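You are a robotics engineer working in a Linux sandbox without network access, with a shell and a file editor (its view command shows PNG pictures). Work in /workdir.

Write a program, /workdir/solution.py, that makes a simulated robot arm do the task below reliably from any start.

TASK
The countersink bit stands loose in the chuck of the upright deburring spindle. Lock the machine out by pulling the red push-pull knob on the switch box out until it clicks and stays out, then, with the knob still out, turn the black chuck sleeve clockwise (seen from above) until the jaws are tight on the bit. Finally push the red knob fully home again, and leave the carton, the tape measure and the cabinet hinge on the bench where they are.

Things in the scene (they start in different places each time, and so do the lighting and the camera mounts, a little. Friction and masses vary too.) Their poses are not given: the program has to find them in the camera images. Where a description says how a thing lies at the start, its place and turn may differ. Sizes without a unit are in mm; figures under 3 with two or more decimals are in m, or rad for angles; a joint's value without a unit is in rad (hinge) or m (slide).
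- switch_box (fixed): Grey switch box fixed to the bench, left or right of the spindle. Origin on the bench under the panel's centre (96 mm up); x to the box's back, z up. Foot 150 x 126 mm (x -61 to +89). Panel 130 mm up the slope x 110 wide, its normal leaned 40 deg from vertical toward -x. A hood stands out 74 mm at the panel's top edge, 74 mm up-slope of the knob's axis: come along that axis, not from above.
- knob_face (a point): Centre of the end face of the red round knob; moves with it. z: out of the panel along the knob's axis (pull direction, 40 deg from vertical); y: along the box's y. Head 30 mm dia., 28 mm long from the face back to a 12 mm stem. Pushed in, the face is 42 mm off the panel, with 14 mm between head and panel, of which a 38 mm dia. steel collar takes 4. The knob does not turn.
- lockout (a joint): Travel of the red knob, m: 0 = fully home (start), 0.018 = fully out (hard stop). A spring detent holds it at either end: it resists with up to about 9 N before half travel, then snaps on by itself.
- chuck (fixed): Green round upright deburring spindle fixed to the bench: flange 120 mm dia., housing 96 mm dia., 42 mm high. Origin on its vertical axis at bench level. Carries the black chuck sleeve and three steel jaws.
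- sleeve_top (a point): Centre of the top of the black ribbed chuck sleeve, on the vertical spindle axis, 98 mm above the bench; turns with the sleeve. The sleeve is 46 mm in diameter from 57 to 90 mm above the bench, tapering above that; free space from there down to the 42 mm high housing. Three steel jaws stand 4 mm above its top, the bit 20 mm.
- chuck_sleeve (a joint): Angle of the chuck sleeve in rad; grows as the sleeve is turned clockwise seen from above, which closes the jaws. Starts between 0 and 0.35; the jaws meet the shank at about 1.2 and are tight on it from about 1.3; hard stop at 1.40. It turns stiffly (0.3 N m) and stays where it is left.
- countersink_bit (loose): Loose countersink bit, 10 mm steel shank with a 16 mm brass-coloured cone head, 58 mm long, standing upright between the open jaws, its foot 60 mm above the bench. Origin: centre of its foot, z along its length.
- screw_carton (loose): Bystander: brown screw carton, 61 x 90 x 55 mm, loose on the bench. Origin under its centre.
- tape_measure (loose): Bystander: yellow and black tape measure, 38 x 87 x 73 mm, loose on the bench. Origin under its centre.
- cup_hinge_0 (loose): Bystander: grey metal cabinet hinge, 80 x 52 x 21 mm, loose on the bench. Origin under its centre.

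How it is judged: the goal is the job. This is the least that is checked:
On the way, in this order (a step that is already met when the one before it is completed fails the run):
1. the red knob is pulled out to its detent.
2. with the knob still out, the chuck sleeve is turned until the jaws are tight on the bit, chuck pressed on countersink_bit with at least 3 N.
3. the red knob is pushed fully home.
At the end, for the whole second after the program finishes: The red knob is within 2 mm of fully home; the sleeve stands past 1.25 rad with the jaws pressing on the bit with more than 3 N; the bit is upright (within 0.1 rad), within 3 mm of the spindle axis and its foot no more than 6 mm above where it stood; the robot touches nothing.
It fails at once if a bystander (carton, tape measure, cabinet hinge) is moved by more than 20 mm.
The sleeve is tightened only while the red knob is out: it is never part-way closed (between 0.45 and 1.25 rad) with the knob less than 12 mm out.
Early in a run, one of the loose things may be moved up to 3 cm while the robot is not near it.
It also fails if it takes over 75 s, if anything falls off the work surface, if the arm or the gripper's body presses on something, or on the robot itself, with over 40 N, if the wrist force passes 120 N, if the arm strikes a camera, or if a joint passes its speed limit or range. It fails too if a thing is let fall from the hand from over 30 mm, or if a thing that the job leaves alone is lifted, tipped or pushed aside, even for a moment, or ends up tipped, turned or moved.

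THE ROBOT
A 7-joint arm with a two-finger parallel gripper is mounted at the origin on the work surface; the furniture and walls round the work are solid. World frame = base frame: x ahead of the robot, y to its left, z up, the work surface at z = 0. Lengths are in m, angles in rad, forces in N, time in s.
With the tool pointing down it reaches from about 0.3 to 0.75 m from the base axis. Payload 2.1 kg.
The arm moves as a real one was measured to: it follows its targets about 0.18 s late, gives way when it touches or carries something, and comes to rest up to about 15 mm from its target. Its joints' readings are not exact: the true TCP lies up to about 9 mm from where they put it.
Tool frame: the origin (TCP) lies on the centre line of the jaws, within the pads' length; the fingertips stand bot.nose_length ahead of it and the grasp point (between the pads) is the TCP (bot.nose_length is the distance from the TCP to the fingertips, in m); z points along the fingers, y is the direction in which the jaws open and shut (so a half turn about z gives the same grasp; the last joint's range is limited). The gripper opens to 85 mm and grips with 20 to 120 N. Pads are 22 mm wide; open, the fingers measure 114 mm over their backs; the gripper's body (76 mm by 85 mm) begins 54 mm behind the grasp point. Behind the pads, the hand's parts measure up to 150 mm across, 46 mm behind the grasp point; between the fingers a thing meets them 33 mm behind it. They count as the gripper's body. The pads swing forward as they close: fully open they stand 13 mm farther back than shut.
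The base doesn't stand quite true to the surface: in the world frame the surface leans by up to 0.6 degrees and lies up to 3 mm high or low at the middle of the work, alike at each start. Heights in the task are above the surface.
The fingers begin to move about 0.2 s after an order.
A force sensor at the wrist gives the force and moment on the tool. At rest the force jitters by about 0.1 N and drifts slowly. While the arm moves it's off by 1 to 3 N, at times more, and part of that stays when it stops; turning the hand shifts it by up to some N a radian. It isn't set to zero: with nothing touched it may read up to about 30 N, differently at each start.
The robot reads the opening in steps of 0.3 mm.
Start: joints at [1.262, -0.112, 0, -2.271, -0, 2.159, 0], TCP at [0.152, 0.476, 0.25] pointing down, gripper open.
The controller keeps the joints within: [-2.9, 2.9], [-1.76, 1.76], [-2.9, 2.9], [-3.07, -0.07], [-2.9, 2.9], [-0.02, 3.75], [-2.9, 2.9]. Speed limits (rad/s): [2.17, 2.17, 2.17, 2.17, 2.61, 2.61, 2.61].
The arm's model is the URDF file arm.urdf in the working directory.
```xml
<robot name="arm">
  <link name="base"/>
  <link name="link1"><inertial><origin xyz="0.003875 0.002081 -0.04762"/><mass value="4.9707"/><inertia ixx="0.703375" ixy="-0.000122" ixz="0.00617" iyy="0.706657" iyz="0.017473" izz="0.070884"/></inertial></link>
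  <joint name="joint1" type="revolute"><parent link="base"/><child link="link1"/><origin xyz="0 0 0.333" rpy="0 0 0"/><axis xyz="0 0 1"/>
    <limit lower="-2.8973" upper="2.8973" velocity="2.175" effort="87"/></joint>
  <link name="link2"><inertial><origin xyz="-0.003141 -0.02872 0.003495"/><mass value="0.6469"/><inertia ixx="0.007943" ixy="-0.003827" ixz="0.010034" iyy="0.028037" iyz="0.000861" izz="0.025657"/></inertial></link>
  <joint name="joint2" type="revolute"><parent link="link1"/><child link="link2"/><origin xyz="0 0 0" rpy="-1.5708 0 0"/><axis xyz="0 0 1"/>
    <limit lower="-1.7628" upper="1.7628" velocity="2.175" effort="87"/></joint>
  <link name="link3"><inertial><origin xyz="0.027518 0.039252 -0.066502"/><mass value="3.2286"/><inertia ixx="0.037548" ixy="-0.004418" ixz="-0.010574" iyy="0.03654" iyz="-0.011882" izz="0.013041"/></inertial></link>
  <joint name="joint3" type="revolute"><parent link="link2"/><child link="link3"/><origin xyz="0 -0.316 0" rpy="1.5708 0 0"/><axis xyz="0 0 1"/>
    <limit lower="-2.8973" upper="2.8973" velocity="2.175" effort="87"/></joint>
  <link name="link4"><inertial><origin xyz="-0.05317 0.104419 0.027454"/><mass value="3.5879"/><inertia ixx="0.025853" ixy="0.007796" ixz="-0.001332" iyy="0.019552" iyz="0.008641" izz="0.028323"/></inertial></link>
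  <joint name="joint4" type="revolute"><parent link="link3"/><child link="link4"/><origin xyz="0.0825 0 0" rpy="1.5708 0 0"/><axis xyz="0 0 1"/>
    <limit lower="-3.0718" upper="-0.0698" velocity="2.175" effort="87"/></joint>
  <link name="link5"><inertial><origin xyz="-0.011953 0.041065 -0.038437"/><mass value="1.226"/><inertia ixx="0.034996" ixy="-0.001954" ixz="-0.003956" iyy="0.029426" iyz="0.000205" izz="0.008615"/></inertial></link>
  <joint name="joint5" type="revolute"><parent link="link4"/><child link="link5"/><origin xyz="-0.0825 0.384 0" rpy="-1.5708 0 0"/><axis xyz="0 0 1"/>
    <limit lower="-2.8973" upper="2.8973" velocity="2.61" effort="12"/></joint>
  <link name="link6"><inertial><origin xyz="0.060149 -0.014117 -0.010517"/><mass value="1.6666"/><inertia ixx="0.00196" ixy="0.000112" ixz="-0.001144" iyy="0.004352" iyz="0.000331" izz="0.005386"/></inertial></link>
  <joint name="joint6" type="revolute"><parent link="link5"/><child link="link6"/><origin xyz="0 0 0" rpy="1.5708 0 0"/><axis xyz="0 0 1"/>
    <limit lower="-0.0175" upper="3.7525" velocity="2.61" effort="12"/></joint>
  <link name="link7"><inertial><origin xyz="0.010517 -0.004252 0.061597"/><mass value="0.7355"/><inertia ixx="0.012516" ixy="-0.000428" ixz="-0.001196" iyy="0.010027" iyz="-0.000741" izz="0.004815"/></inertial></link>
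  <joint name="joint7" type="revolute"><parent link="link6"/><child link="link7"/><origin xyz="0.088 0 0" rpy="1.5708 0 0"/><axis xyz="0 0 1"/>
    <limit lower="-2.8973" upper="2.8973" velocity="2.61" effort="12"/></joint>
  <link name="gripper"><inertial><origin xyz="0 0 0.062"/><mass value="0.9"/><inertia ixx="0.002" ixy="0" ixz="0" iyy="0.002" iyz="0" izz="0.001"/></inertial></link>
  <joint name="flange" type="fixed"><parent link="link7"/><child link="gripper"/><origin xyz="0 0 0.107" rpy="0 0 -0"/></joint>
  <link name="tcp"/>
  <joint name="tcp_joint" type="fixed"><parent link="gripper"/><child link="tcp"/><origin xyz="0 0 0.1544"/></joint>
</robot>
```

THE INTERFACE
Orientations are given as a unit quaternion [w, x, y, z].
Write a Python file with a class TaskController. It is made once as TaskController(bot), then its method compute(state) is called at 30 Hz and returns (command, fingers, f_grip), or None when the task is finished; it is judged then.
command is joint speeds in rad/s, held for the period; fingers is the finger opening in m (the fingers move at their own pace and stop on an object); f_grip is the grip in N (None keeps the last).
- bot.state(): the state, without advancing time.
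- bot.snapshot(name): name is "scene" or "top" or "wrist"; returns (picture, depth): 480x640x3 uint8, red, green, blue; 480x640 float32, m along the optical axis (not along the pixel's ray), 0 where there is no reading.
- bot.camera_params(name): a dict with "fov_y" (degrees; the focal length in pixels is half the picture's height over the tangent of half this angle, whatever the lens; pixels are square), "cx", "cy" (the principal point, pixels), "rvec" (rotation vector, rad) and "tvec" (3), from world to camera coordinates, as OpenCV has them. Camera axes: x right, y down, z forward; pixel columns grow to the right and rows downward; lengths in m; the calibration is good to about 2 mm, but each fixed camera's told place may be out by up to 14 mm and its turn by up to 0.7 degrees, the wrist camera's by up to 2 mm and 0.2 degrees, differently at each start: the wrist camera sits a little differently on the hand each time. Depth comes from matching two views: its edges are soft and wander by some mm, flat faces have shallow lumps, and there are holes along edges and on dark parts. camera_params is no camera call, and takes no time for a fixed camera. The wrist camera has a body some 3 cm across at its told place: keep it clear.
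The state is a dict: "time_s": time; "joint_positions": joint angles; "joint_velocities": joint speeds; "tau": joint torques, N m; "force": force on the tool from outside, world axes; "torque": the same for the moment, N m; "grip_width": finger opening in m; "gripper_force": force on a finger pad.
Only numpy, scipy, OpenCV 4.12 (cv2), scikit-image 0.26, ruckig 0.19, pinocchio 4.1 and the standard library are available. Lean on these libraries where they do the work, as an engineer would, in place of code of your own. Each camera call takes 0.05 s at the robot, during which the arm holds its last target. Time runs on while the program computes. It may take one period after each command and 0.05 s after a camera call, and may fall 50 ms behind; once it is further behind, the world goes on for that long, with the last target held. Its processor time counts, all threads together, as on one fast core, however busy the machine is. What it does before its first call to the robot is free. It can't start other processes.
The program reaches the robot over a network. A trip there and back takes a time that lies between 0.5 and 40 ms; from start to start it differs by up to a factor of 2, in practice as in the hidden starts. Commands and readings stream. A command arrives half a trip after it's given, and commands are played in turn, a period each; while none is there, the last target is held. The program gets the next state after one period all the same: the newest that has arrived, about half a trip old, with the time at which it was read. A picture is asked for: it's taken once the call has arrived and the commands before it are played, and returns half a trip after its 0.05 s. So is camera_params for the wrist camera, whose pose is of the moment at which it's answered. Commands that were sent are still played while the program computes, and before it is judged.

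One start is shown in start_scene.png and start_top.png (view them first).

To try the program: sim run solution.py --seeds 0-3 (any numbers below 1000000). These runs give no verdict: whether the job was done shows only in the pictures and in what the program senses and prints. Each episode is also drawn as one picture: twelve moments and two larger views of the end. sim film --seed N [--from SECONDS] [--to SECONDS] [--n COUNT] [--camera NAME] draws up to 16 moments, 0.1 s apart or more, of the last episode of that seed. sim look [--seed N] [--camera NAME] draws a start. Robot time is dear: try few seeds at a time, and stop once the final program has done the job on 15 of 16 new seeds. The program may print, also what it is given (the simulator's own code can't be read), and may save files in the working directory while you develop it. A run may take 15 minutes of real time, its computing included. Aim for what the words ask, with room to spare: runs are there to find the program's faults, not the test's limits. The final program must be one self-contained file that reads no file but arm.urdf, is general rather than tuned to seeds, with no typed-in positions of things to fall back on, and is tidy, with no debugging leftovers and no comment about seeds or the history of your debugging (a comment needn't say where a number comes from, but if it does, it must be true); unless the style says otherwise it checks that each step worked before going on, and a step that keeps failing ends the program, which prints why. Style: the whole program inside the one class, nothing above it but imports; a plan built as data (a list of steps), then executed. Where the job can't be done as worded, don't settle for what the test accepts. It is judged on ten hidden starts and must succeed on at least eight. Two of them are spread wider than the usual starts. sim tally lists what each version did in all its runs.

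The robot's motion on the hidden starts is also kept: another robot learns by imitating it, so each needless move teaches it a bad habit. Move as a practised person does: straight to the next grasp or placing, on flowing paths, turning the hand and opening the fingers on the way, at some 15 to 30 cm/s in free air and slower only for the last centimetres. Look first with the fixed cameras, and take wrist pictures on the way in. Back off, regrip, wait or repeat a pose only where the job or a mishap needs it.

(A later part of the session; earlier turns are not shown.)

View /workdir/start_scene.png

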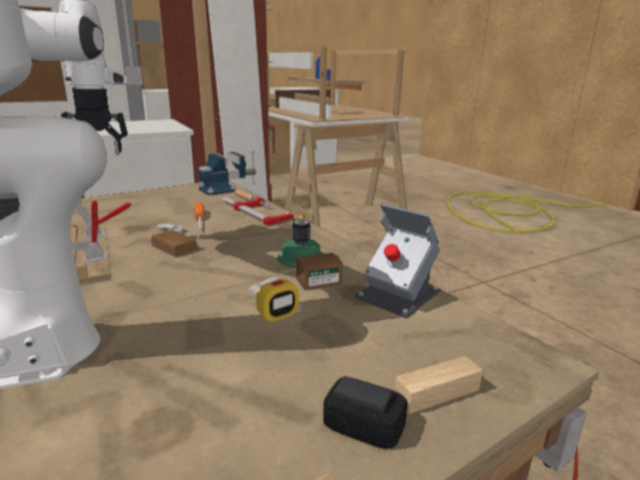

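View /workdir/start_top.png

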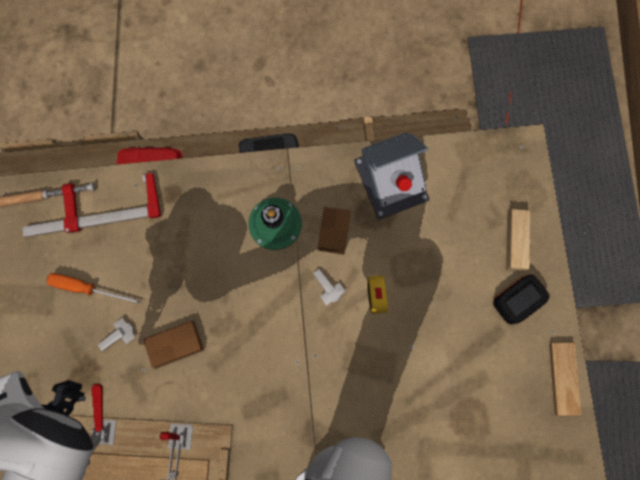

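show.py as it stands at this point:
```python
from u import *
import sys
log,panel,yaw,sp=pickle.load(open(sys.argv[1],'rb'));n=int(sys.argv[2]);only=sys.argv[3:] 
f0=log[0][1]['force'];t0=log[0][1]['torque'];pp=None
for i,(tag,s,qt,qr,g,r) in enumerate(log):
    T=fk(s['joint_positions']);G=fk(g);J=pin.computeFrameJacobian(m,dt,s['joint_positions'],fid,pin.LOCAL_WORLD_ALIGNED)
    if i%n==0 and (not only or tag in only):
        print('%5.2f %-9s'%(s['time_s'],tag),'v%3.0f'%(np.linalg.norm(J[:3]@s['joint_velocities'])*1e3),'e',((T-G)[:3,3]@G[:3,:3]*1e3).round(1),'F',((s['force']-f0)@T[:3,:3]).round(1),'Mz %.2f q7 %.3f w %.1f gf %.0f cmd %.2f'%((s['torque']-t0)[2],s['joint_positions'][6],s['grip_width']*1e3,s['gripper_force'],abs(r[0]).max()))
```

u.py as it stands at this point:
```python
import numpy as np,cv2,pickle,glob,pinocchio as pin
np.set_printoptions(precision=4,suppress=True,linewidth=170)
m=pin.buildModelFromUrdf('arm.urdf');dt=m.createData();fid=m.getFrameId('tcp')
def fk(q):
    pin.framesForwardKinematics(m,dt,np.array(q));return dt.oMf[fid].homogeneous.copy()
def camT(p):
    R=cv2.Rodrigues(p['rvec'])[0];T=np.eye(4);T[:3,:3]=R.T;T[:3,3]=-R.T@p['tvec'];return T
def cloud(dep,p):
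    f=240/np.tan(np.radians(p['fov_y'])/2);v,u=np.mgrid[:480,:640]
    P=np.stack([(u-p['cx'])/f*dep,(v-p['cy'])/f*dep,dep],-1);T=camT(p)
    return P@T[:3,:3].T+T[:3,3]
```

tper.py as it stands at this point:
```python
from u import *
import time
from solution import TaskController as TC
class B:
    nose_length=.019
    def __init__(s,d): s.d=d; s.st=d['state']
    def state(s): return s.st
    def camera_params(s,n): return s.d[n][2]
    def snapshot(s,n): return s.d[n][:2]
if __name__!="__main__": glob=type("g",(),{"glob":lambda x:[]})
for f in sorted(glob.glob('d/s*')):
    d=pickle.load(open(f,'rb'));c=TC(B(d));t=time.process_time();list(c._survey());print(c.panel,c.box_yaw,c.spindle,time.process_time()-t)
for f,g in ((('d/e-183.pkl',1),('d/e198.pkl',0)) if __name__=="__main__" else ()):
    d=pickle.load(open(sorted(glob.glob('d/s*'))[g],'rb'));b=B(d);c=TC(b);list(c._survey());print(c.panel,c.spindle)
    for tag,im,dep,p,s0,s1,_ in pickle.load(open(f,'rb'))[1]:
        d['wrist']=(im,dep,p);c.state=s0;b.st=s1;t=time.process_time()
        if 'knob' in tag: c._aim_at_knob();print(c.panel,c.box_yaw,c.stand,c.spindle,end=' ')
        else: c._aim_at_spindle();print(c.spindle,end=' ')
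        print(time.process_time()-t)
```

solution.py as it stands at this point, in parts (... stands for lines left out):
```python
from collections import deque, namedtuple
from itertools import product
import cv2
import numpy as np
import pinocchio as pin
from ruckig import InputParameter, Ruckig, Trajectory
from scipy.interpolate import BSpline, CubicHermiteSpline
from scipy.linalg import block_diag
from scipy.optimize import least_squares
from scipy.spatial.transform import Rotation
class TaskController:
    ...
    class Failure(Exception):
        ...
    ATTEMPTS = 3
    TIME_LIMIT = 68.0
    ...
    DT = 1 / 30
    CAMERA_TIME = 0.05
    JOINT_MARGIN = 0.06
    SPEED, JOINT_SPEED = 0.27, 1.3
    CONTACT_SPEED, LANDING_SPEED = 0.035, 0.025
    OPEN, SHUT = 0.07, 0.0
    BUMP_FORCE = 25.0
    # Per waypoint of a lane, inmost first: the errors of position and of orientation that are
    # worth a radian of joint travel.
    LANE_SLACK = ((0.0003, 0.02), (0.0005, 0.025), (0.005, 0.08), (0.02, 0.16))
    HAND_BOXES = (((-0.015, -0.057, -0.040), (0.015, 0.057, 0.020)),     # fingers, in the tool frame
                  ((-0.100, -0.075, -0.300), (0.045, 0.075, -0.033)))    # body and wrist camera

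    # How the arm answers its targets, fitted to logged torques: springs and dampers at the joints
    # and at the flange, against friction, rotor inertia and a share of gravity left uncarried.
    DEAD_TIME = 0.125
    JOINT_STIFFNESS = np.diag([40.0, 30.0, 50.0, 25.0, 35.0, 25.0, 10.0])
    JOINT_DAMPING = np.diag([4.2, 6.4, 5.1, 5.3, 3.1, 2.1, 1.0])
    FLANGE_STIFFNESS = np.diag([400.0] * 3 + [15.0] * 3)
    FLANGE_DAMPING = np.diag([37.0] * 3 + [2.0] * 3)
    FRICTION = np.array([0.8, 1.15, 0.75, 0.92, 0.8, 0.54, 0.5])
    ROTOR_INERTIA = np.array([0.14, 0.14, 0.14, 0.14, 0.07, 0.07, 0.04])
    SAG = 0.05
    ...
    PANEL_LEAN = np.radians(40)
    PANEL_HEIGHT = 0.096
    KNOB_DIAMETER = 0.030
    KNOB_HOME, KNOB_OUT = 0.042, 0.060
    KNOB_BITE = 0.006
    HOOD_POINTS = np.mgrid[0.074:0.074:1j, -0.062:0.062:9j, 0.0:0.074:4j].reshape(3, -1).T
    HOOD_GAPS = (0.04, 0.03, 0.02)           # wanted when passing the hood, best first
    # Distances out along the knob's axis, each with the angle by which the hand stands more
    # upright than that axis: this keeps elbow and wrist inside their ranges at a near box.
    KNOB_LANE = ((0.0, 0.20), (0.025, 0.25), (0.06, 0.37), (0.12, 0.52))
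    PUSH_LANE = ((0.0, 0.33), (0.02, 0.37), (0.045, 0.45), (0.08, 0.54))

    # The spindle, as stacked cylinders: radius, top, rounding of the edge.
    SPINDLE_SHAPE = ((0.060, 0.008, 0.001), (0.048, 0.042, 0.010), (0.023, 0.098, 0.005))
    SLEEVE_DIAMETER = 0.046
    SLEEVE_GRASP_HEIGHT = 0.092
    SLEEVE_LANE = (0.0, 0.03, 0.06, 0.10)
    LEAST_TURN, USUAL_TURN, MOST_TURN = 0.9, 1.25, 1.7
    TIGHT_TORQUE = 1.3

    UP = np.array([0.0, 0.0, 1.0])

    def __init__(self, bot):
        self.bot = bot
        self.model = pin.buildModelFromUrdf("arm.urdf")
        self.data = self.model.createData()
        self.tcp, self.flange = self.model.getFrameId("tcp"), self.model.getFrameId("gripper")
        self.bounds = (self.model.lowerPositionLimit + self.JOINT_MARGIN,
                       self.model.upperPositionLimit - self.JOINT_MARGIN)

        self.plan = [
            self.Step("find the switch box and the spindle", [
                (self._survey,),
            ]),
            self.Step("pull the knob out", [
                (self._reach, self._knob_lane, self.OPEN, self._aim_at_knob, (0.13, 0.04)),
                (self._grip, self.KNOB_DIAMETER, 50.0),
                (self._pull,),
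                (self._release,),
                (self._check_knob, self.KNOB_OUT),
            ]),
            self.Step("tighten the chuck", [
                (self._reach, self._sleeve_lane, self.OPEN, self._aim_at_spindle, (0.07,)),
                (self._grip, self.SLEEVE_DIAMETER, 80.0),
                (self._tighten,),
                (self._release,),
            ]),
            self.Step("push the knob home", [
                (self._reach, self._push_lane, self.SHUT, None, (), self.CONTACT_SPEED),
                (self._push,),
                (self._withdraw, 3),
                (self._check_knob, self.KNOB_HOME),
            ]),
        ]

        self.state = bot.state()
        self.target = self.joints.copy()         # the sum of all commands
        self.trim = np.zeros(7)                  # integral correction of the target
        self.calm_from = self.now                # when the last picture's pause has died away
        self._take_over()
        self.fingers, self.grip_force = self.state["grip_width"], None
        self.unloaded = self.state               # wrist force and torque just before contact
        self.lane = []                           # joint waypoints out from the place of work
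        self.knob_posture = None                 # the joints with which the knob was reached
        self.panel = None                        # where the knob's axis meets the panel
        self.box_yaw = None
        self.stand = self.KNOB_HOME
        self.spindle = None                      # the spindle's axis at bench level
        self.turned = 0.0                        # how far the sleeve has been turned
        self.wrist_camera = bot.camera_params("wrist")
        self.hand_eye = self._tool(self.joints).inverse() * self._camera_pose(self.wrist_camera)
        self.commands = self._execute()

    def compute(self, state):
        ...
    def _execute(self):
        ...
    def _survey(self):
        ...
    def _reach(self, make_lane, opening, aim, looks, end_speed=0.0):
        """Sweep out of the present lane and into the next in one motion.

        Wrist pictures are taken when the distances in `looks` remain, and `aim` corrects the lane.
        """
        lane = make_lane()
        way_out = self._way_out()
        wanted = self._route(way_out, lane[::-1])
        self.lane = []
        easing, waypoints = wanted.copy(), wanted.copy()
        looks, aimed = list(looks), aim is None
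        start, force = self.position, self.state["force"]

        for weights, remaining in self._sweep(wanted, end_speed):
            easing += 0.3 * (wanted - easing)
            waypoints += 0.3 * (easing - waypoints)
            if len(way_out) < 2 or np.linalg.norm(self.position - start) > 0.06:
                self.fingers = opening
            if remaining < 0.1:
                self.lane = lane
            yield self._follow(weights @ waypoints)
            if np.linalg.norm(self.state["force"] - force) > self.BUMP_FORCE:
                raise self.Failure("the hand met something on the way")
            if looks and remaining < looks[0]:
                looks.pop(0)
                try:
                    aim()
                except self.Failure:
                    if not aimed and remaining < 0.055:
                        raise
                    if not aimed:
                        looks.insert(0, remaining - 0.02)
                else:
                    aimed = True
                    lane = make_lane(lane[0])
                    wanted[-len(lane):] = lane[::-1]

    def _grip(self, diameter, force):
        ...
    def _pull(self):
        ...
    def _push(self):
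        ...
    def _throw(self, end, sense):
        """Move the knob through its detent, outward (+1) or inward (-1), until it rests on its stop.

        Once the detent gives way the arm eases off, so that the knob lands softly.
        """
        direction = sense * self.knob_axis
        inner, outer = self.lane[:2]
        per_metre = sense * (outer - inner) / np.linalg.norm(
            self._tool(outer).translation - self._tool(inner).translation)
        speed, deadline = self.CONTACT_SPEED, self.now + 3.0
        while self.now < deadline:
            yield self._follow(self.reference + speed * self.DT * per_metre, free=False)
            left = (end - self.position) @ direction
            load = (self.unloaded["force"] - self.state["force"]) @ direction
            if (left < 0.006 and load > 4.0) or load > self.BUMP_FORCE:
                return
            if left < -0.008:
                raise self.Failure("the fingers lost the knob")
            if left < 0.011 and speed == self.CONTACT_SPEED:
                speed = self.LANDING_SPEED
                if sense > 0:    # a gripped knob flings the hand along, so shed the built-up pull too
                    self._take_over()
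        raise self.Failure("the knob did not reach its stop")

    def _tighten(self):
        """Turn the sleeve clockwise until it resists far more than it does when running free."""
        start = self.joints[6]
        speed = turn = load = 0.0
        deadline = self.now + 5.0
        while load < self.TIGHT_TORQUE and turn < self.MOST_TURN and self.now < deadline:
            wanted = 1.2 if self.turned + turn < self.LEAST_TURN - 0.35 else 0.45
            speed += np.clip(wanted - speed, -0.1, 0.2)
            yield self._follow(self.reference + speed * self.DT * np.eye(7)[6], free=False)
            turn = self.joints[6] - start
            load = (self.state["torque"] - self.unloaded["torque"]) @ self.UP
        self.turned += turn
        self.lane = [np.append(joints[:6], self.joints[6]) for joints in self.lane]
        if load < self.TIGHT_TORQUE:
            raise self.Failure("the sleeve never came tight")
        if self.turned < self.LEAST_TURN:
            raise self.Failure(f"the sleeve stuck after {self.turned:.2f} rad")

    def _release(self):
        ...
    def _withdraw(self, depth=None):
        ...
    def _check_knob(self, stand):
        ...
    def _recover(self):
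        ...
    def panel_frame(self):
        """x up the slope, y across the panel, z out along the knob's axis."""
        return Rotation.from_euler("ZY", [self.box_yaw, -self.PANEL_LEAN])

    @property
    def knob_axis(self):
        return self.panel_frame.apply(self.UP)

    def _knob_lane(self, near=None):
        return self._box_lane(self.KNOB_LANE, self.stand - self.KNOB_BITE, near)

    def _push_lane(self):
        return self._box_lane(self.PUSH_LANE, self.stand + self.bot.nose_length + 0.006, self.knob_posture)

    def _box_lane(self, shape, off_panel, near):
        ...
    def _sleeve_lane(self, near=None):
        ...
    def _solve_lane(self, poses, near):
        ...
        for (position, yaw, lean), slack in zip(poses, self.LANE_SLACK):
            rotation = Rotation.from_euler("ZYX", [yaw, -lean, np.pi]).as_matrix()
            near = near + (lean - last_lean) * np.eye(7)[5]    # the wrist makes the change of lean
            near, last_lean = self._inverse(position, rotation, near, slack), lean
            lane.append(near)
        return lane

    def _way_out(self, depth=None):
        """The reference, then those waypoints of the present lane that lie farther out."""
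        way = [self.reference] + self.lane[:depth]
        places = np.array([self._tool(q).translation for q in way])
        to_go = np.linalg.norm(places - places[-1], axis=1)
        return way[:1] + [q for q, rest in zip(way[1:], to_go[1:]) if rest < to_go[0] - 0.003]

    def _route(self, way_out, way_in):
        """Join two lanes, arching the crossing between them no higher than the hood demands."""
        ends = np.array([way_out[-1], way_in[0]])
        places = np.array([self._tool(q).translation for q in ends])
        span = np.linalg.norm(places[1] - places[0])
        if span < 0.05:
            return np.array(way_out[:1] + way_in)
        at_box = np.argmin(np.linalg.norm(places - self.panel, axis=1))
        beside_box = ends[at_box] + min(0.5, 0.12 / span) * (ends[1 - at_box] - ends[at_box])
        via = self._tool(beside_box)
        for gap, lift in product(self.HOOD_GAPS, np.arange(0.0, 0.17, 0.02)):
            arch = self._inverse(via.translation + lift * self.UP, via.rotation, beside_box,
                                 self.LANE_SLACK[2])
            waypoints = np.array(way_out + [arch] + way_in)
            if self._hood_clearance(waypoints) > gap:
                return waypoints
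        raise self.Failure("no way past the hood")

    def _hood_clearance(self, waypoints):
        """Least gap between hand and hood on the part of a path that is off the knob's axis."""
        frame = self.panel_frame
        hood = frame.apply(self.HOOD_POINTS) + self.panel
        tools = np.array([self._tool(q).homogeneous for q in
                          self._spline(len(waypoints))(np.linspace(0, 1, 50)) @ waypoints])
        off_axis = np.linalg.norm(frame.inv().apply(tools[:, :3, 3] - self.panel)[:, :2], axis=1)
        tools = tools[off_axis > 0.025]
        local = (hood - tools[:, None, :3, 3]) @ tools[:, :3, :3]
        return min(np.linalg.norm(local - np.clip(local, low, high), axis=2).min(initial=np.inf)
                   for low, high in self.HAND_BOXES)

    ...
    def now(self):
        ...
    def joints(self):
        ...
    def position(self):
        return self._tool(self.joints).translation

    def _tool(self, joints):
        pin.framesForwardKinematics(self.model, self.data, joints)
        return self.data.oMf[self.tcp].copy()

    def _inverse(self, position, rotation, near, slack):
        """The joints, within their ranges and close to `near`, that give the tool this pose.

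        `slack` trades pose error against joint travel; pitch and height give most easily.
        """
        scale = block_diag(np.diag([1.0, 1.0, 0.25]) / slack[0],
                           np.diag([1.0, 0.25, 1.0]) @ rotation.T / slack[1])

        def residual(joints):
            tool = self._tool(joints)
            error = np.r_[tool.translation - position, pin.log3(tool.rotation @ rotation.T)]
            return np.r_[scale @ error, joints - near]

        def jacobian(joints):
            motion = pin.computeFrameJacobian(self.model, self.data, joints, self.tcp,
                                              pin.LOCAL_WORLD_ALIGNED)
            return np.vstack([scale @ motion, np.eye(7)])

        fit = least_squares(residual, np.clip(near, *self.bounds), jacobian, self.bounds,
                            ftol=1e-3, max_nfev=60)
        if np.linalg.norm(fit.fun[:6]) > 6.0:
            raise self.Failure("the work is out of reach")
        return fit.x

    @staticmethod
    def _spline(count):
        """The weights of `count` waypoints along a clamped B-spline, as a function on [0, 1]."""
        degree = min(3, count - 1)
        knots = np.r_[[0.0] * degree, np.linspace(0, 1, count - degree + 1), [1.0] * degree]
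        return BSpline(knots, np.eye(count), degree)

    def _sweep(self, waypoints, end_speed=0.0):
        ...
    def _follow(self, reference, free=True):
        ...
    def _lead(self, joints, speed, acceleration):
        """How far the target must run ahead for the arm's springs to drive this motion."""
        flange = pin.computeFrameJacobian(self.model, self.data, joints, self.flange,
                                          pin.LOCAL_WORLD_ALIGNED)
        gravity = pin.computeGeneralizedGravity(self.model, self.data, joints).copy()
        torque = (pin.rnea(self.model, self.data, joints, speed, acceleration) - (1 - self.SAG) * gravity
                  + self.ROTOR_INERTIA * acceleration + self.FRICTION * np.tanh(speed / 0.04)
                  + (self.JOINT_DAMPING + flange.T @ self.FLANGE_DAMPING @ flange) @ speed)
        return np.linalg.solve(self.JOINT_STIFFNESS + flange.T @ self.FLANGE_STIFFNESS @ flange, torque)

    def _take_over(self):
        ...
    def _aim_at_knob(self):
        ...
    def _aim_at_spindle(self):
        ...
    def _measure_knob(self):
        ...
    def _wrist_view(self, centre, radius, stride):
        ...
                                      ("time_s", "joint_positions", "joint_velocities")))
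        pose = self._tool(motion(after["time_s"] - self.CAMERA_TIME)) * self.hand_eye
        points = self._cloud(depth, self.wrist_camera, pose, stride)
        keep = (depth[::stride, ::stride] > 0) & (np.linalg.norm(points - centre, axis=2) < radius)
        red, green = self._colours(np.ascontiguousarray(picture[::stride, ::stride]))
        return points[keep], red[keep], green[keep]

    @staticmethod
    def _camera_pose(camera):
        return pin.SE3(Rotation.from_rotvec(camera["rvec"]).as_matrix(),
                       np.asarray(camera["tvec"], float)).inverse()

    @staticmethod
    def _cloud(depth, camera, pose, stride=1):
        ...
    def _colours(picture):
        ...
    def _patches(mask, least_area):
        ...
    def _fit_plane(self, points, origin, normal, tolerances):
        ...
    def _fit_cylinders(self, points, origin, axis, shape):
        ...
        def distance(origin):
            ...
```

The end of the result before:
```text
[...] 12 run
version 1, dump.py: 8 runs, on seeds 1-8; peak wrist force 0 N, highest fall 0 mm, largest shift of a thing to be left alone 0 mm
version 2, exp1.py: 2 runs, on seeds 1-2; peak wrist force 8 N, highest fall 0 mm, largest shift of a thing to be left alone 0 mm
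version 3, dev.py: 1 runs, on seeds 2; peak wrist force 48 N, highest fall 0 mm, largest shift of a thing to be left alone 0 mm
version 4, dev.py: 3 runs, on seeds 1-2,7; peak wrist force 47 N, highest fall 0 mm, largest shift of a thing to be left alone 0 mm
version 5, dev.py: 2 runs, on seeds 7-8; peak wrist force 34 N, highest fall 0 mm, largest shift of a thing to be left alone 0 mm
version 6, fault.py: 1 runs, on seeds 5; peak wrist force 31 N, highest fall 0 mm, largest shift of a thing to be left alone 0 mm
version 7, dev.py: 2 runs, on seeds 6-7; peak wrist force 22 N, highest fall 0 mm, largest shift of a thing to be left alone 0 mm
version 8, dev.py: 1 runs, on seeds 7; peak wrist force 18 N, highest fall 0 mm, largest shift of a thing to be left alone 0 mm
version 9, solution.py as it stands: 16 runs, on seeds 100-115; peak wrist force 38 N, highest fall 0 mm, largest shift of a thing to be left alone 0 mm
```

```bash
cd /workdir; rm d/r*; cat solution.py devtail.py > dev.py; sim run dev.py --seeds 109-110; for f in d/r*; do echo $f; python3 show.py $f 3 _push | head -48 | cut -c1-110; done; sim film --seed 109 --from 12 --to 18 --n 12 --camera wrist
```

```text
seed 109: ran (32.16 s)
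  peaks (forces smoothed over 0.04 s; joint_speed as a share of its limit): {'wrist_N': 24.2, 'joint_speed': 0.92}
  printed:
     0.02- 0.13 _survey w=85.5 stand=42.0 turned=0.00 err [-0. -0. -0.]
          knob [ 0.5089 -0.2176  0.0968] -0.481 0.042 [10.  18.5  0.8]
          knob [ 0.5109 -0.2168  0.0961] -0.47 0.0419 [ 2.   0.8 -0.7]
     0.13- 4.33 _reach w=70.0 stand=41.9 turned=0.00 err [-4.5 -1.1  7. ]
     4.33- 4.92 _grip w=28.4 stand=41.9 turned=0.00 err [-3.4 -2.7  2.5]
     4.92- 5.86 _pull w=28.1 stand=41.9 turned=0.00 err [-14.1   3.   16.9]
     5.86- 6.12 _release w=31.4 stand=41.9 turned=0.00 err [-13.8   2.9  16.4]
     6.12- 6.24 _check_knob w=48.7 stand=60.0 turned=0.00 err [-13.7   3.   16.4]
          spindle [0.4986 0.235  0.0044] [2.6 1.2 4.3]
     6.24- 9.06 _reach w=70.0 stand=60.0 turned=0.00 err [2.7 0.7 8.9]
     9.06- 9.56 _grip w=42.9 stand=60.0 turned=0.00 err [ 1.2 -1.8  1.7]
     9.56-11.56 _tighten w=42.9 stand=60.0 turned=1.34 err [ 0.8 -1.9  1.5]
    11.56-11.82 _release w=46.6 stand=60.0 turned=1.34 err [ 0.6 -1.8  1. ]
    11.82-14.93 _reach w=0.0 stand=60.0 turned=1.34 err [6.  3.6 4.3]
    Attempt 1 to push the knob home failed: the knob did not reach its stop.
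    21.12-22.19 _reach w=0.0 stand=60.0 turned=1.34 err [-0.5  1.2  2.8]
    Attempt 2 to push the knob home failed: the knob did not reach its stop.
    26.89-27.76 _reach w=0.0 stand=60.0 turned=1.34 err [-5.   1.8  5.9]
    Attempt 3 to push the knob home failed: the fingers lost the knob.
    Stopped: could not push the knob home.
seed 110: ran (20.83 s)
  peaks (forces smoothed over 0.04 s; joint_speed as a share of its limit): {'wrist_N': 35.08, 'joint_speed': 0.56}
  printed:
     0.02- 0.14 _survey w=85.5 stand=42.0 turned=0.00 err [-0. -0. -0.]
          knob [ 0.4802 -0.1796  0.0982] -0.198 0.0416 [26.2 -3.9  2.2]
          knob [ 0.4823 -0.1764  0.0974] -0.185 0.0417 [ 2.2  3.2 -0.8]
     0.14- 4.11 _reach w=70.0 stand=41.7 turned=0.00 err [-5.7 -1.7  6.8]
     4.11- 4.74 _grip w=28.1 stand=41.7 turned=0.00 err [-2.7 -1.8  3. ]
     4.74- 5.71 _pull w=27.7 stand=41.7 turned=0.00 err [-14.8   1.4  17.5]
     5.71- 5.97 _release w=31.4 stand=41.7 turned=0.00 err [-14.5   1.1  16.9]
     5.97- 6.09 _check_knob w=48.3 stand=59.6 turned=0.00 err [-14.6   1.1  16.7]
          spindle [0.541  0.0896 0.0065] [ 2.6 -0.   5. ]
     6.09- 8.52 _reach w=70.0 stand=59.6 turned=0.00 err [ 2.4 -1.4  8.5]
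     8.52- 9.02 _grip w=42.9 stand=59.6 turned=0.00 err [0.6 1.6 0.2]
     9.02-10.72 _tighten w=42.9 stand=59.6 turned=1.19 err [0.6 0.7 0.1]
    10.72-10.98 _release w=46.6 stand=59.6 turned=1.19 err [ 0.3  0.7 -0.5]
    10.98-13.25 _reach w=0.0 stand=59.6 turned=1.19 err [-2.1  2.4  4.4]
    Attempt 1 to push the knob home failed: the fingers lost the knob.
    16.48-17.32 _reach w=0.0 stand=59.6 turned=1.19 err [-3.   0.3  6.9]
    17.32-18.35 _push w=0.0 stand=59.6 turned=1.19 err [  9.7  -6.8 -22.6]
    18.35-19.38 _withdraw w=69.6 stand=59.6 turned=1.19 err [-1.1 -0.5  0.5]
    19.38-19.50 _check_knob w=70.0 stand=41.7 turned=1.19 err [-1.3 -0.3  0.3]
    Done: the chuck is tight and the knob is home.
seed 109 drawn, picture: /workdir/pics/film_38_109.png
seed 110 drawn, picture: /workdir/pics/film_38_110.png
2 run
d/r48_-18.pkl
13.25 _push     v 62 e [-0.6 -1.9 -5. ] F [-5.8  2.4 -0.7] Mz -0.29 q7 -0.626 w 0.0 gf 0 cmd 0.29
13.35 _push     v 34 e [ 1.  -1.2 -0.7] F [-5.8  1.2 -0.6] Mz -0.29 q7 -0.652 w 0.0 gf 0 cmd 0.28
13.45 _push     v 26 e [ 2.  -0.3  1.7] F [-5.   1.1 -1.9] Mz -0.28 q7 -0.670 w 0.0 gf 0 cmd 0.26
13.55 _push     v 29 e [2.7 0.7 4.1] F [-4.9  0.8 -1.3] Mz -0.29 q7 -0.689 w 0.0 gf 0 cmd 0.26
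13.65 _push     v 14 e [3.1 0.9 6.4] F [-7.4  0.6 -7.8] Mz -0.19 q7 -0.708 w -0.0 gf 3 cmd 0.26
13.75 _push     v 10 e [3.3 0.8 7.5] F [-6.9 -0.5 -8.3] Mz -0.01 q7 -0.725 w -0.0 gf 3 cmd 0.26
13.85 _push     v 16 e [3.5 0.7 8.6] F [-5.5 -1.7 -8.1] Mz 0.12 q7 -0.742 w -0.0 gf 3 cmd 0.26
13.95 _push     v 24 e [ 3.9  0.6 10.6] F [-4.4 -1.9 -7.4] Mz 0.21 q7 -0.758 w 0.0 gf 2 cmd 0.26
14.05 _push     v 51 e [ 3.5  1.7 13.5] F [-3.9 -0.  -3.4] Mz -0.05 q7 -0.775 w 0.0 gf 1 cmd 0.15
14.15 _push     v 95 e [-0.1  6.2 18.4] F [-5.   1.6 -1. ] Mz -0.24 q7 -0.797 w 0.0 gf 0 cmd 0.19
14.25 _push     v 78 e [-4.9 11.5 23.6] F [-5.4  1.6 -1.1] Mz -0.25 q7 -0.818 w 0.0 gf 0 cmd 0.19
14.35 _push     v 51 e [-8.5 15.2 27.5] F [-5.1  2.3 -1. ] Mz -0.26 q7 -0.833 w 0.0 gf 0 cmd 0.19
14.45 _push     v 33 e [-10.6  17.3  30.1] F [-5.8  1.9 -2. ] Mz -0.24 q7 -0.847 w 0.0 gf 0 cmd 0.19
14.55 _push     v 27 e [-12.2  18.8  32. ] F [-4.7  1.6 -1.9] Mz -0.22 q7 -0.860 w 0.0 gf 0 cmd 0.19
14.65 _push     v 27 e [-13.7  20.4  33.6] F [-4.7  0.4 -1.5] Mz -0.20 q7 -0.873 w 0.0 gf 0 cmd 0.19
14.75 _push     v 35 e [-15.5  22.4  35.2] F [-5.2  1.4 -1.4] Mz -0.20 q7 -0.887 w 0.0 gf 0 cmd 0.19
14.85 _push     v 38 e [-17.7  24.7  36.9] F [-6.1  1.3 -1.7] Mz -0.20 q7 -0.900 w 0.0 gf 0 cmd 0.19
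14.95 _push     v 39 e [-20.2  27.1  38.5] F [-5.4  1.6 -1.4] Mz -0.19 q7 -0.914 w 0.0 gf 0 cmd 0.19
15.05 _push     v 41 e [-22.9  29.5  40.2] F [-5.2  2.4 -2.5] Mz -0.18 q7 -0.928 w 0.0 gf 0 cmd 0.19
15.15 _push     v 40 e [-2.9  2.2  1.7] F [-5.3  1.7 -1.9] Mz -0.17 q7 -0.941 w 0.0 gf 0 cmd 0.76
15.25 _push     v 26 e [-10.9   8.1   7. ] F [-4.9  1.  -1.1] Mz -0.15 q7 -0.950 w 0.0 gf 0 cmd 0.82
15.35 _push     v 45 e [-19.2  15.5  14.5] F [-6.7  2.4 -2.2] Mz -0.23 q7 -0.947 w 0.0 gf 0 cmd 1.11
15.45 _push     v129 e [-21.5  19.4  24.4] F [-5.6  2.5 -2.4] Mz -0.22 q7 -0.912 w 0.0 gf 0 cmd 1.37
15.55 _push     v191 e [-12.8  16.9  32.1] F [-5.   1.2 -0.8] Mz -0.22 q7 -0.849 w 0.0 gf 0 cmd 1.27
15.65 _push     v207 e [ 1.6  8.7 32.5] F [-5.7  1.3 -1.5] Mz -0.22 q7 -0.764 w 0.0 gf 0 cmd 1.08
15.75 _push     v191 e [10.5  2.  27.6] F [-5.9  0.8 -1.3] Mz -0.24 q7 -0.670 w 0.0 gf 0 cmd 0.93
15.85 _push     v170 e [12.1  0.2 22.6] F [-4.1  2.3 -1. ] Mz -0.26 q7 -0.589 w 0.0 gf 0 cmd 0.74
15.95 _push     v145 e [10.7  0.5 19. ] F [-6.4  1.6 -1.4] Mz -0.29 q7 -0.536 w 0.0 gf 0 cmd 0.56
16.05 _push     v118 e [ 8.9  0.7 15.8] F [-6.2  2.3 -0.7] Mz -0.30 q7 -0.508 w 8.4 gf 0 cmd 0.40
16.15 _push     v 94 e [ 6.9  0.7 12.4] F [-5.4  0.3 -1.5] Mz -0.32 q7 -0.494 w 23.3 gf 0 cmd 0.23
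16.25 _push     v 68 e [4.4 0.6 8.5] F [-4.5  2.4 -1.7] Mz -0.30 q7 -0.487 w 38.2 gf 0 cmd 0.06
16.35 _push     v 41 e [1.5 0.3 4.5] F [-5.6  1.  -1. ] Mz -0.31 q7 -0.484 w 53.1 gf 0 cmd 0.15
16.45 _push     v 16 e [-0.1 -0.3  2.4] F [-5.5  1.6 -1.3] Mz -0.31 q7 -0.484 w 67.6 gf 0 cmd 0.13
17.35 _push     v 67 e [ 0.3  0.5 -5.2] F [-6.4  3.  -0.8] Mz -0.31 q7 -0.588 w 0.0 gf 0 cmd 0.22
17.45 _push     v 37 e [ 1.5  0.8 -0.2] F [-5.2  2.1 -0.3] Mz -0.28 q7 -0.603 w 0.0 gf 0 cmd 0.22
17.55 _push     v 25 e [2.5 0.9 2.5] F [-5.4  1.2 -1.4] Mz -0.30 q7 -0.613 w 0.0 gf 0 cmd 0.21
17.65 _push     v 27 e [3.3 0.9 5. ] F [-5.9  1.6 -1. ] Mz -0.30 q7 -0.622 w 0.0 gf 0 cmd 0.20
17.75 _push     v 32 e [3.7 1.2 7.9] F [-5.3  1.1 -1.3] Mz -0.28 q7 -0.631 w 0.0 gf 0 cmd 0.20
17.85 _push     v 36 e [ 3.6  1.7 11.3] F [-5.2  1.2 -1.6] Mz -0.28 q7 -0.640 w 0.0 gf 0 cmd 0.20
17.95 _push     v 35 e [ 3.3  2.4 14.7] F [-5.4  1.1 -1.4] Mz -0.27 q7 -0.650 w 0.0 gf 0 cmd 0.14
18.05 _push     v 32 e [ 2.9  3.1 18.1] F [-5.6  1.7 -0.5] Mz -0.27 q7 -0.659 w 0.0 gf 0 cmd 0.15
18.15 _push     v 24 e [ 2.4  3.7 20.7] F [-5.6  1.1 -1.4] Mz -0.26 q7 -0.666 w 0.0 gf 0 cmd 0.15
18.25 _push     v 22 e [ 2.1  4.3 22.9] F [-5.1  1.5 -2. ] Mz -0.28 q7 -0.672 w 0.0 gf 0 cmd 0.14
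d/r51_-22.pkl
14.93 _push     v 52 e [ 5.5 -5.9 -1.5] F [ 1.  -2.2 -0. ] Mz 0.24 q7 -0.620 w 0.0 gf 0 cmd 1.34
15.03 _push     v 38 e [ 3.2 -2.2 -1. ] F [ 1.1 -2.8  1. ] Mz 0.22 q7 -0.654 w 0.0 gf 0 cmd 1.37
15.12 _push     v132 e [-0.9  3.7 -0.6] F [ 2.4 -3.2  1. ] Mz 0.31 q7 -0.704 w 0.0 gf 0 cmd 1.33
15.22 _push     v226 e [-13.6  17.   -0.7] F [ 0.6 -0.1 -0.4] Mz 0.27 q7 -0.806 w 0.0 gf 0 cmd 1.34
15.32 _push     v268 e [-32.   33.6  -3. ] F [ 2.7 -4.3  2.1] Mz 0.26 q7 -0.918 w 0.0 gf 0 cmd 1.34
15.43 _push     v300 e [-53.   51.7  -9. ] F [ 1.7 -5.2  2.5] Mz 0.25 q7 -1.030 w 0.0 gf 0 cmd 1.34
15.53 _push     v319 e [-76.   70.1 -19.1] F [ 1.3 -1.2  2.9] Mz 0.17 q7 -1.142 w 0.0 gf 0 cmd 1.34
15.62 _push     v332 e [-104.8   81.7  -27.8] F [ 2.  -3.3 -0. ] Mz 0.20 q7 -1.256 w 0.0 gf 0 cmd 1.34
15.72 _push     v345 e [-137.8   86.7  -34.3] F [ 1.8 -3.4  0.3] Mz 0.23 q7 -1.370 w 0.0 gf 0 cmd 1.34
15.82 _push     v344 e [-171.5   89.5  -41.9] F [ 2.9 -2.3 -0.5] Mz 0.21 q7 -1.483 w 0.0 gf 0 cmd 1.34
15.93 _push     v338 e [-204.3   91.4  -51.7] F [ 2.4 -2.8  0.1] Mz 0.17 q7 -1.595 w 0.0 gf 0 cmd 1.34
16.02 _push     v329 e [-235.5   92.2  -63.4] F [ 1.  -1.1 -0.2] Mz 0.18 q7 -1.708 w 0.0 gf 0 cmd 1.35
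16.12 _push     v318 e [-265.1   91.8  -76.7] F [ 1.8 -2.1  0.3] Mz 0.15 q7 -1.821 w 0.0 gf 0 cmd 1.35
16.23 _push     v307 e [-292.8   90.1  -90.8] F [-0.1 -1.8 -1.3] Mz 0.15 q7 -1.935 w 0.0 gf 0 cmd 1.35
16.32 _push     v290 e [-318.8   86.8 -105. ] F [ 2.4 -4.9  0.9] Mz 0.15 q7 -2.049 w 0.0 gf 0 cmd 1.16
16.43 _push     v274 e [-343.    81.9 -118.7] F [ 0.3 -3.9  1.6] Mz 0.14 q7 -2.163 w 0.0 gf 0 cmd 1.16
16.52 _push     v143 e [-362.3   77.4 -130.1] F [-1.1 -3.7 -0.9] Mz -0.06 q7 -2.279 w 0.0 gf 0 cmd 1.16
16.62 _push     v 60 e [-367.1   80.  -135.5] F [ 0.7 -3.1 -3.1] Mz 0.06 q7 -2.386 w 0.0 gf 0 cmd 1.16
16.73 _push     v 76 e [-364.4   85.6 -138.1] F [ 1.2 -1.4 -1.4] Mz 0.11 q7 -2.492 w 0.0 gf 0 cmd 1.16
16.82 _push     v 81 e [-359.3   91.4 -140.3] F [ 1.7 -0.8 -0.7] Mz 0.12 q7 -2.605 w 0.0 gf 0 cmd 0.83
16.93 _push     v 84 e [-353.2   96.6 -142.6] F [ 1.1 -2.3  1.8] Mz 0.12 q7 -2.720 w 0.0 gf 0 cmd 0.83
17.02 _push     v 87 e [-346.3  100.9 -144.8] F [ 2.7 -1.4 -0.5] Mz 0.11 q7 -2.796 w 0.0 gf 0 cmd 0.83
17.12 _push     v 90 e [-338.5  104.3 -147. ] F [ 1.3 -1.2  0.2] Mz 0.07 q7 -2.825 w 0.0 gf 0 cmd 0.83
17.23 _push     v 95 e [-329.8  106.4 -149.1] F [ 0.8 -0.8  0.7] Mz 0.06 q7 -2.834 w 0.0 gf 0 cmd 0.83
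17.32 _push     v100 e [-320.3  107.4 -151. ] F [ 1.1 -1.6 -0.5] Mz 0.05 q7 -2.836 w 0.0 gf 0 cmd 0.83
17.43 _push     v107 e [-310.1  107.2 -152.8] F [ 2.9 -1.6  0.4] Mz 0.03 q7 -2.836 w 0.0 gf 0 cmd 0.83
17.52 _push     v111 e [-299.5  105.7 -154.5] F [ 0.6 -1.1 -1. ] Mz 0.03 q7 -2.836 w 0.0 gf 0 cmd 0.83
17.62 _push     v136 e [-288.5  101.9 -155.8] F [ 3.9 -0.7 -0.7] Mz 0.56 q7 -2.836 w 0.0 gf 0 cmd 0.83
17.73 _push     v148 e [-276.5   94.5 -156. ] F [ 1.  -0.2 -0.6] Mz 0.05 q7 -2.836 w 0.0 gf 0 cmd 0.82
17.82 _push     v154 e [-264.6   84.7 -155.8] F [ 0.9 -1.2  0.6] Mz 0.03 q7 -2.837 w 0.0 gf 0 cmd 0.82
17.93 _push     v159 e [-0. -0. -0.] F [1.2 0.3 0.7] Mz -0.05 q7 -2.837 w 0.0 gf 0 cmd 1.59
18.02 _push     v158 e [  8.8   8.6 -10.5] F [ 0.6 -0.6  0.9] Mz 0.10 q7 -2.838 w 0.0 gf 0 cmd 1.45
18.12 _push     v 27 e [ 13.1  10.7 -22.3] F [ 1.6  0.5 -1.2] Mz 0.29 q7 -2.839 w 0.0 gf 0 cmd 1.38
18.23 _push     v114 e [  5.1   5.2 -27.4] F [ 2.2 -2.6 -1.5] Mz 0.02 q7 -2.829 w 0.0 gf 0 cmd 1.28
18.32 _push     v164 e [-10.    0.3 -27. ] F [-0.7 -2.7 -2.1] Mz -0.04 q7 -2.788 w 0.0 gf 0 cmd 1.32
18.43 _push     v160 e [-23.2  -0.7 -23.4] F [ 0.3 -2.9  2. ] Mz -0.07 q7 -2.712 w 0.0 gf 0 cmd 1.29
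18.52 _push     v170 e [-30.1   0.6 -20.7] F [ 1.6 -1.3  2.2] Mz -0.01 q7 -2.605 w 0.0 gf 0 cmd 1.25
18.62 _push     v187 e [-32.4   2.4 -20.6] F [ 1.2 -0.1 -0.4] Mz 0.04 q7 -2.481 w 0.0 gf 0 cmd 1.25
18.73 _push     v200 e [-32.6   3.8 -22. ] F [ 1.3 -1.9  1.6] Mz 0.07 q7 -2.350 w 0.0 gf 0 cmd 1.24
18.82 _push     v207 e [-32.5   4.6 -23.3] F [ 0.  -2.3  0.8] Mz 0.10 q7 -2.218 w 0.0 gf 0 cmd 1.27
18.93 _push     v213 e [-33.4   4.8 -23.1] F [ 3.1 -2.2 -0.8] Mz 0.13 q7 -2.086 w 0.0 gf 0 cmd 1.29
19.02 _push     v211 e [-36.    4.6 -20.9] F [ 4.6 -2.8  0.2] Mz 0.15 q7 -1.956 w 0.0 gf 0 cmd 1.32
19.12 _push     v212 e [-40.3   4.4 -16.9] F [0.8 0.1 1. ] Mz 0.17 q7 -1.829 w 0.0 gf 0 cmd 1.30
19.23 _push     v213 e [-45.7   4.3 -11.3] F [ 1.5 -1.2  0.5] Mz 0.18 q7 -1.703 w 0.0 gf 0 cmd 1.30
19.32 _push     v220 e [-51.5   4.2  -5. ] F [ 2.4 -3.5 -1.2] Mz 0.22 q7 -1.577 w 0.0 gf 0 cmd 1.29
19.43 _push     v232 e [-56.7   4.1   1.6] F [ 1.5 -2.9 -1. ] Mz 0.23 q7 -1.451 w 0.0 gf 0 cmd 1.30
19.52 _push     v250 e [-59.9   3.7   8. ] F [ 2.  -3.8  2.8] Mz 0.25 q7 -1.324 w 0.0 gf 0 cmd 1.27
19.62 _push     v267 e [-60.7   2.9  13.7] F [ 1.3 -0.7  0.9] Mz 0.27 q7 -1.198 w 0.0 gf 0 cmd 1.27
picture: /workdir/pics/part_1_109.png
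```

```bash
cd /workdir; export OMP_NUM_THREADS=1; cp solution.py v9.py
python3 - <<'E'
s=open('solution.py').read()
def rep(a,b):
    global s
    assert a in s,a
    s=s.replace(a,b)
def between(a,b,new):
    global s
    i=s.index(a);j=s.index(b,i);s=s[:i]+new+s[j:]
between("    # Per waypoint of a lane","    HAND_BOXES",'''    # The errors of position and of orientation that are worth a radian of joint travel.
    EXACT, FIRM, EASY, LOOSE = (0.0003, 0.02), (0.0003, 0.06), (0.004, 0.12), (0.015, 0.16)
''')
between("    # Distances out along the knob's axis","\n    # The spindle, as",'''    # Waypoints: the distance out along the knob's axis, the angle by which the hand stands more
    # upright than that axis (to keep elbow and wrist inside their ranges), and the slack allowed.
    KNOB_LANE = ((0.0, 0.22, EXACT), (0.025, 0.26, FIRM), (0.06, 0.37, EASY), (0.12, 0.52, LOOSE))
    PUSH_LANE = ((0.0, 0.33, FIRM), (0.02, 0.37, FIRM), (0.045, 0.45, EASY), (0.08, 0.54, LOOSE))
''')
rep("SLEEVE_LANE = (0.0, 0.03, 0.06, 0.10)","SLEEVE_LANE = ((0.0, EXACT), (0.03, EXACT), (0.06, EASY), (0.10, LOOSE))")
rep("        self.knob_posture = None                 # the joints with which the knob was reached\n","")
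rep("lane = make_lane(lane[0])","lane = make_lane(lane)")
between("    def _knob_lane","    def _way_out",'''    def _knob_lane(self, guess=None):
        return self._box_lane(self.KNOB_LANE, self.stand - self.KNOB_BITE, guess)

    def _push_lane(self, guess=None):
        return self._box_lane(self.PUSH_LANE, self.stand + self.bot.nose_length + 0.006, guess)

    def _box_lane(self, shape, off_panel, guess):
        axis = self.knob_axis
        return self._solve_lane([(self.panel + (off_panel + out) * axis, self.PANEL_LEAN - upright, slack)
                                 for out, upright, slack in shape], self.box_yaw, guess)

    def _sleeve_lane(self, guess=None):
        """Come straight down, with the hand wound back by half of the turn to be made."""
        return self._solve_lane([(self.spindle + (self.SLEEVE_GRASP_HEIGHT + out) * self.UP, 0.0, slack)
                                 for out, slack in self.SLEEVE_LANE],
                                self.box_yaw + self.USUAL_TURN / 2, guess)

    def _solve_lane(self, stations, yaw, guess):
        """Joint waypoints for stations given as (position, forward lean of the hand, slack)."""
        bearing = np.arctan2(stations[0][0][1], stations[0][0][0])
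        relaxed = np.array([bearing, 0.1, 0.0, -2.3, 0.0, 2.5, bearing - yaw])
        goals = [(position, Rotation.from_euler("ZYX", [yaw, -lean, np.pi]).as_matrix(), slack)
                 for position, lean, slack in stations]
        return self._inverse(goals, relaxed, guess)

''')
rep('''            arch = self._inverse(via.translation + lift * self.UP, via.rotation, beside_box,
                                 self.LANE_SLACK[2])
            waypoints = np.array(way_out + [arch] + way_in)
''','''            arch = self._inverse([(via.translation + lift * self.UP, via.rotation, self.EASY)], beside_box)
            waypoints = np.array(way_out + arch + way_in)
''')
between("    def _inverse","    @staticmethod\n    def _spline",'''    def _inverse(self, goals, near, guess=None):
        """Joints, within their ranges, for a row of goals given as (position, rotation, slack).

        The first stays close to `near` and each other close to the one before. Solving them
        together keeps the row on one side of the wrist's singularity. Pitch and height give most
        easily; travel of the rolling joints costs most.
        """
        count = len(goals)
        scales = [block_diag(np.diag([1.0, 1.0, 0.25]) / slack[0],
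                             np.diag([1.0, 0.35, 1.0]) @ rotation.T / slack[1])
                  for _, rotation, slack in goals]
        travel = np.kron(np.diag([1.0] + [3.0] * (count - 1)) @ (np.eye(count) - np.eye(count, k=-1)),
                         np.diag([1.0, 0.3, 1.0, 0.3, 1.0, 0.3, 1.0]))
        rest = np.tile(near, count)

        def residual(row):
            tools = map(self._tool, row.reshape(count, 7))
            errors = [scale @ np.r_[tool.translation - position, pin.log3(tool.rotation @ rotation.T)]
                      for scale, tool, (position, rotation, _) in zip(scales, tools, goals)]
            return np.concatenate(errors + [travel @ (row - rest)])

        def jacobian(row):
            motions = [scale @ self._jacobian(joints, self.tcp)
                       for scale, joints in zip(scales, row.reshape(count, 7))]
            return np.vstack([block_diag(*motions), travel])

        bounds = [np.tile(bound, count) for bound in self.bounds]
        start = np.clip(rest if guess is None else np.ravel(guess), *bounds)
        fit = least_squares(residual, start, jacobian, bounds, x_scale=0.3, ftol=1e-3, max_nfev=80)
        if np.abs(fit.fun[:6 * count]).max() > 6.0:
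            raise self.Failure("the work is out of reach")
        return list(fit.x.reshape(count, 7))

''')
rep('''    def _inverse(''','''    def _jacobian(self, joints, frame):
        return pin.computeFrameJacobian(self.model, self.data, joints, frame, pin.LOCAL_WORLD_ALIGNED)

    def _inverse(''')
rep('''pin.computeFrameJacobian(self.model, self.data, joints, self.flange,
                                          pin.LOCAL_WORLD_ALIGNED)''',"self._jacobian(joints, self.flange)")
between("        direction = sense * self.knob_axis","    def _tighten",'''        direction, length = sense * self.knob_axis, 0.03
        tool = self._tool(self.reference)
        far, = self._inverse([(tool.translation + length * direction, tool.rotation, self.FIRM)],
                             self.reference)
        per_metre = (far - self.reference) / length
        speed, deadline = self.CONTACT_SPEED, self.now + 2.0
        while self.now < deadline:
            yield self._follow(self.reference + speed * self.DT * per_metre, free=False)
            offset = end - self.position
            left = offset @ direction
            load = (self.unloaded["force"] - self.state["force"]) @ direction
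            if (left < 0.006 and load > 4.0) or load > self.BUMP_FORCE:
                return
            if left < -0.008 or np.linalg.norm(np.cross(offset, direction)) > 0.012:
                raise self.Failure("the fingers lost the knob")
            if left < 0.011 and speed == self.CONTACT_SPEED:
                speed = self.LANDING_SPEED
                if sense > 0:    # a gripped knob flings the hand along, so shed the built-up pull too
                    self._take_over()
        raise self.Failure("the knob did not reach its stop")

''')
open('solution.py','w').write(s)
E
cat > lanes.py <<'E'
from u import *
import time,sys
from solution import TaskController as TC
from tper import B
from multiprocessing import Pool
d=pickle.load(open(sorted(glob.glob('d/s*'))[0],'rb'))
def one(i):
    rng=np.random.default_rng(i);c=TC(B(d));r=rng.uniform(.44,.7);b=rng.uniform(-.6,.6)
    yaw=b+(rng.normal(0,.15) if i%2 else rng.uniform(-.9,.9));P=np.array([r*np.cos(b),r*np.sin(b),.096])
    c.panel=P+np.r_[rng.uniform(-.025,.025,2),0];c.box_yaw=yaw+rng.uniform(-.08,.08)
    try:
        t=time.process_time();l0=c._knob_lane();t=time.process_time()-t
        c.panel=P+rng.normal(0,.002,3);c.box_yaw=yaw+rng.normal(0,.01);t1=time.process_time();l1=c._knob_lane(l0);t1=time.process_time()-t1
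        c.panel=P;c.box_yaw=yaw;l2=c._knob_lane(l1);c.stand=.06;lp=c._push_lane()
    except TC.Failure: print('fail',r,b,yaw);return None
    F=c.panel_frame.inv();o=[r,yaw-b,t*1e3,t1*1e3,abs(np.array(l1)-l0).max(),abs(np.array(l2)-l1).max()]
    for l,sense in ((l2,1),(lp,-1)):
        W=np.array([l[3]]*2+l[::-1]);Q=c._spline(6)(np.linspace(0,1,60))@W;L=F.apply(np.array([fk(q)[:3,3] for q in Q])-P);k=L[:,2]<L[-1,2]+.035
        T=fk(l[0]);z=F.apply(-T[:3,2]);y=F.apply(T[:3,1])
        far,=c._inverse([(T[:3,3]+.03*sense*c.knob_axis,T[:3,:3],c.FIRM)],l[0]);S=F.apply(np.array([fk(l[0]+a*(far-l[0]))[:3,3] for a in np.linspace(0,1.4,8)])-P)
        o+=[np.hypot(L[k,0],L[k,1]).max()*1e3,np.arcsin(z[0]),abs(y[2]),abs(np.diff(l,axis=0)).max(),abs(l[0][4]),abs(far-l[0]).max(),np.hypot(S[:,0],S[:,1]).max()*1e3]
    return o
if __name__=='__main__':
    R=np.array([x for x in Pool(4).map(one,range(1200)) if x]);np.set_printoptions(precision=3,linewidth=200)
    print('r dyaw t t1 d01 d12 | dev pitch lat dq q5 dstroke sdev | same push')
    for p in (0,50,95,99,100):print(np.percentile(R,p,axis=0))
    for k in (4,5,6,8,13):print();print(R[np.argsort(-R[:,k])[:3]])
E
python3 lanes.py
```

```text
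r dyaw t t1 d01 d12 | dev pitch lat dq q5 dstroke sdev | same push
[ 0.44  -0.899  6.239  1.311  0.005  0.002  0.484  0.168  0.     0.121  0.     0.069  0.524  0.251  0.334  0.     0.068  0.     0.064  0.496]
[ 0.575  0.004 14.485  3.868  0.102  0.02   0.915  0.232  0.001  0.241  0.354  0.108  1.096  0.402  0.36   0.004  0.138  0.173  0.1    0.843]
[ 0.688  0.743 20.089  7.898  0.426  0.07   1.84   0.276  0.006  0.346  1.044  0.159  2.141  0.723  0.399  0.008  0.194  0.457  0.146  1.441]
[ 0.698  0.877 21.17  13.673  0.683  0.137  3.385  0.288  0.009  0.362  1.102  0.286  5.652  0.842  0.4    0.008  0.204  0.478  0.156  1.618]
[ 0.7    0.897 23.367 19.409  1.102  0.938  5.319  0.3    0.014  0.39   1.166  0.521  8.997  0.877  0.401  0.008  0.207  0.486  0.158  1.698]

[[ 0.461 -0.11  20.633 18.569  1.102  0.023  1.331  0.216  0.005  0.349  0.352  0.159  2.044  0.597  0.345  0.005  0.197  0.033  0.146  1.448]
 [ 0.452 -0.194 11.947 19.409  0.991  0.043  2.121  0.219  0.008  0.362  0.472  0.188  3.924  0.761  0.355  0.006  0.195  0.065  0.148  1.618]
 [ 0.464 -0.072 16.039 18.213  0.936  0.122  1.252  0.218  0.004  0.343  0.249  0.155  1.578  0.522  0.341  0.003  0.197  0.022  0.146  1.352]]

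[[ 0.473 -0.12  13.571  4.305  0.127  0.938  1.386  0.21   0.009  0.35   0.434  0.158  2.848  0.618  0.347  0.006  0.19   0.05   0.14   1.398]
 [ 0.443  0.169 17.483  3.736  0.06   0.396  1.674  0.22   0.006  0.363  0.402  0.372  5.786  0.71   0.35   0.005  0.202  0.038  0.154  1.651]
 [ 0.445 -0.164 14.119  6.596  0.316  0.383  1.629  0.219  0.006  0.362  0.405  0.277  5.045  0.701  0.349  0.005  0.202  0.031  0.154  1.641]]

[[ 0.482  0.228 20.442 14.078  0.494  0.026  5.319  0.25   0.01   0.39   0.289  0.351  7.893  0.773  0.368  0.008  0.17   0.148  0.132  1.324]
 [ 0.451 -0.293 11.669 15.652  0.652  0.067  4.077  0.239  0.007  0.369  0.373  0.262  5.178  0.869  0.368  0.007  0.182  0.113  0.143  1.603]
 [ 0.453  0.277 23.367 10.459  0.539  0.073  4.03   0.238  0.007  0.367  0.385  0.261  5.424  0.859  0.367  0.007  0.184  0.106  0.143  1.593]]

[[ 0.488 -0.149 20.779  7.898  0.348  0.066  2.855  0.168  0.014  0.379  0.726  0.17   0.77   0.679  0.355  0.007  0.18   0.095  0.132  1.303]
 [ 0.49   0.138 16.58  10.648  0.51   0.088  2.816  0.169  0.013  0.373  0.699  0.162  0.877  0.656  0.353  0.007  0.18   0.092  0.132  1.283]
 [ 0.495  0.095 19.397  5.355  0.133  0.05   1.829  0.186  0.012  0.349  0.514  0.152  1.12   0.558  0.346  0.006  0.182  0.063  0.131  1.228]]

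[[ 0.445  0.291 20.024  3.427  0.118  0.048  3.645  0.286  0.001  0.292  1.094  0.154  2.399  0.877  0.365  0.007  0.188  0.093  0.146  1.681]
 [ 0.443 -0.288 20.4    2.565  0.217  0.049  3.752  0.29   0.002  0.306  1.037  0.153  2.397  0.874  0.365  0.007  0.189  0.089  0.147  1.698]
 [ 0.451 -0.293 11.669 15.652  0.652  0.067  4.077  0.239  0.007  0.369  0.373  0.262  5.178  0.869  0.368  0.007  0.182  0.113  0.143  1.603]]
```

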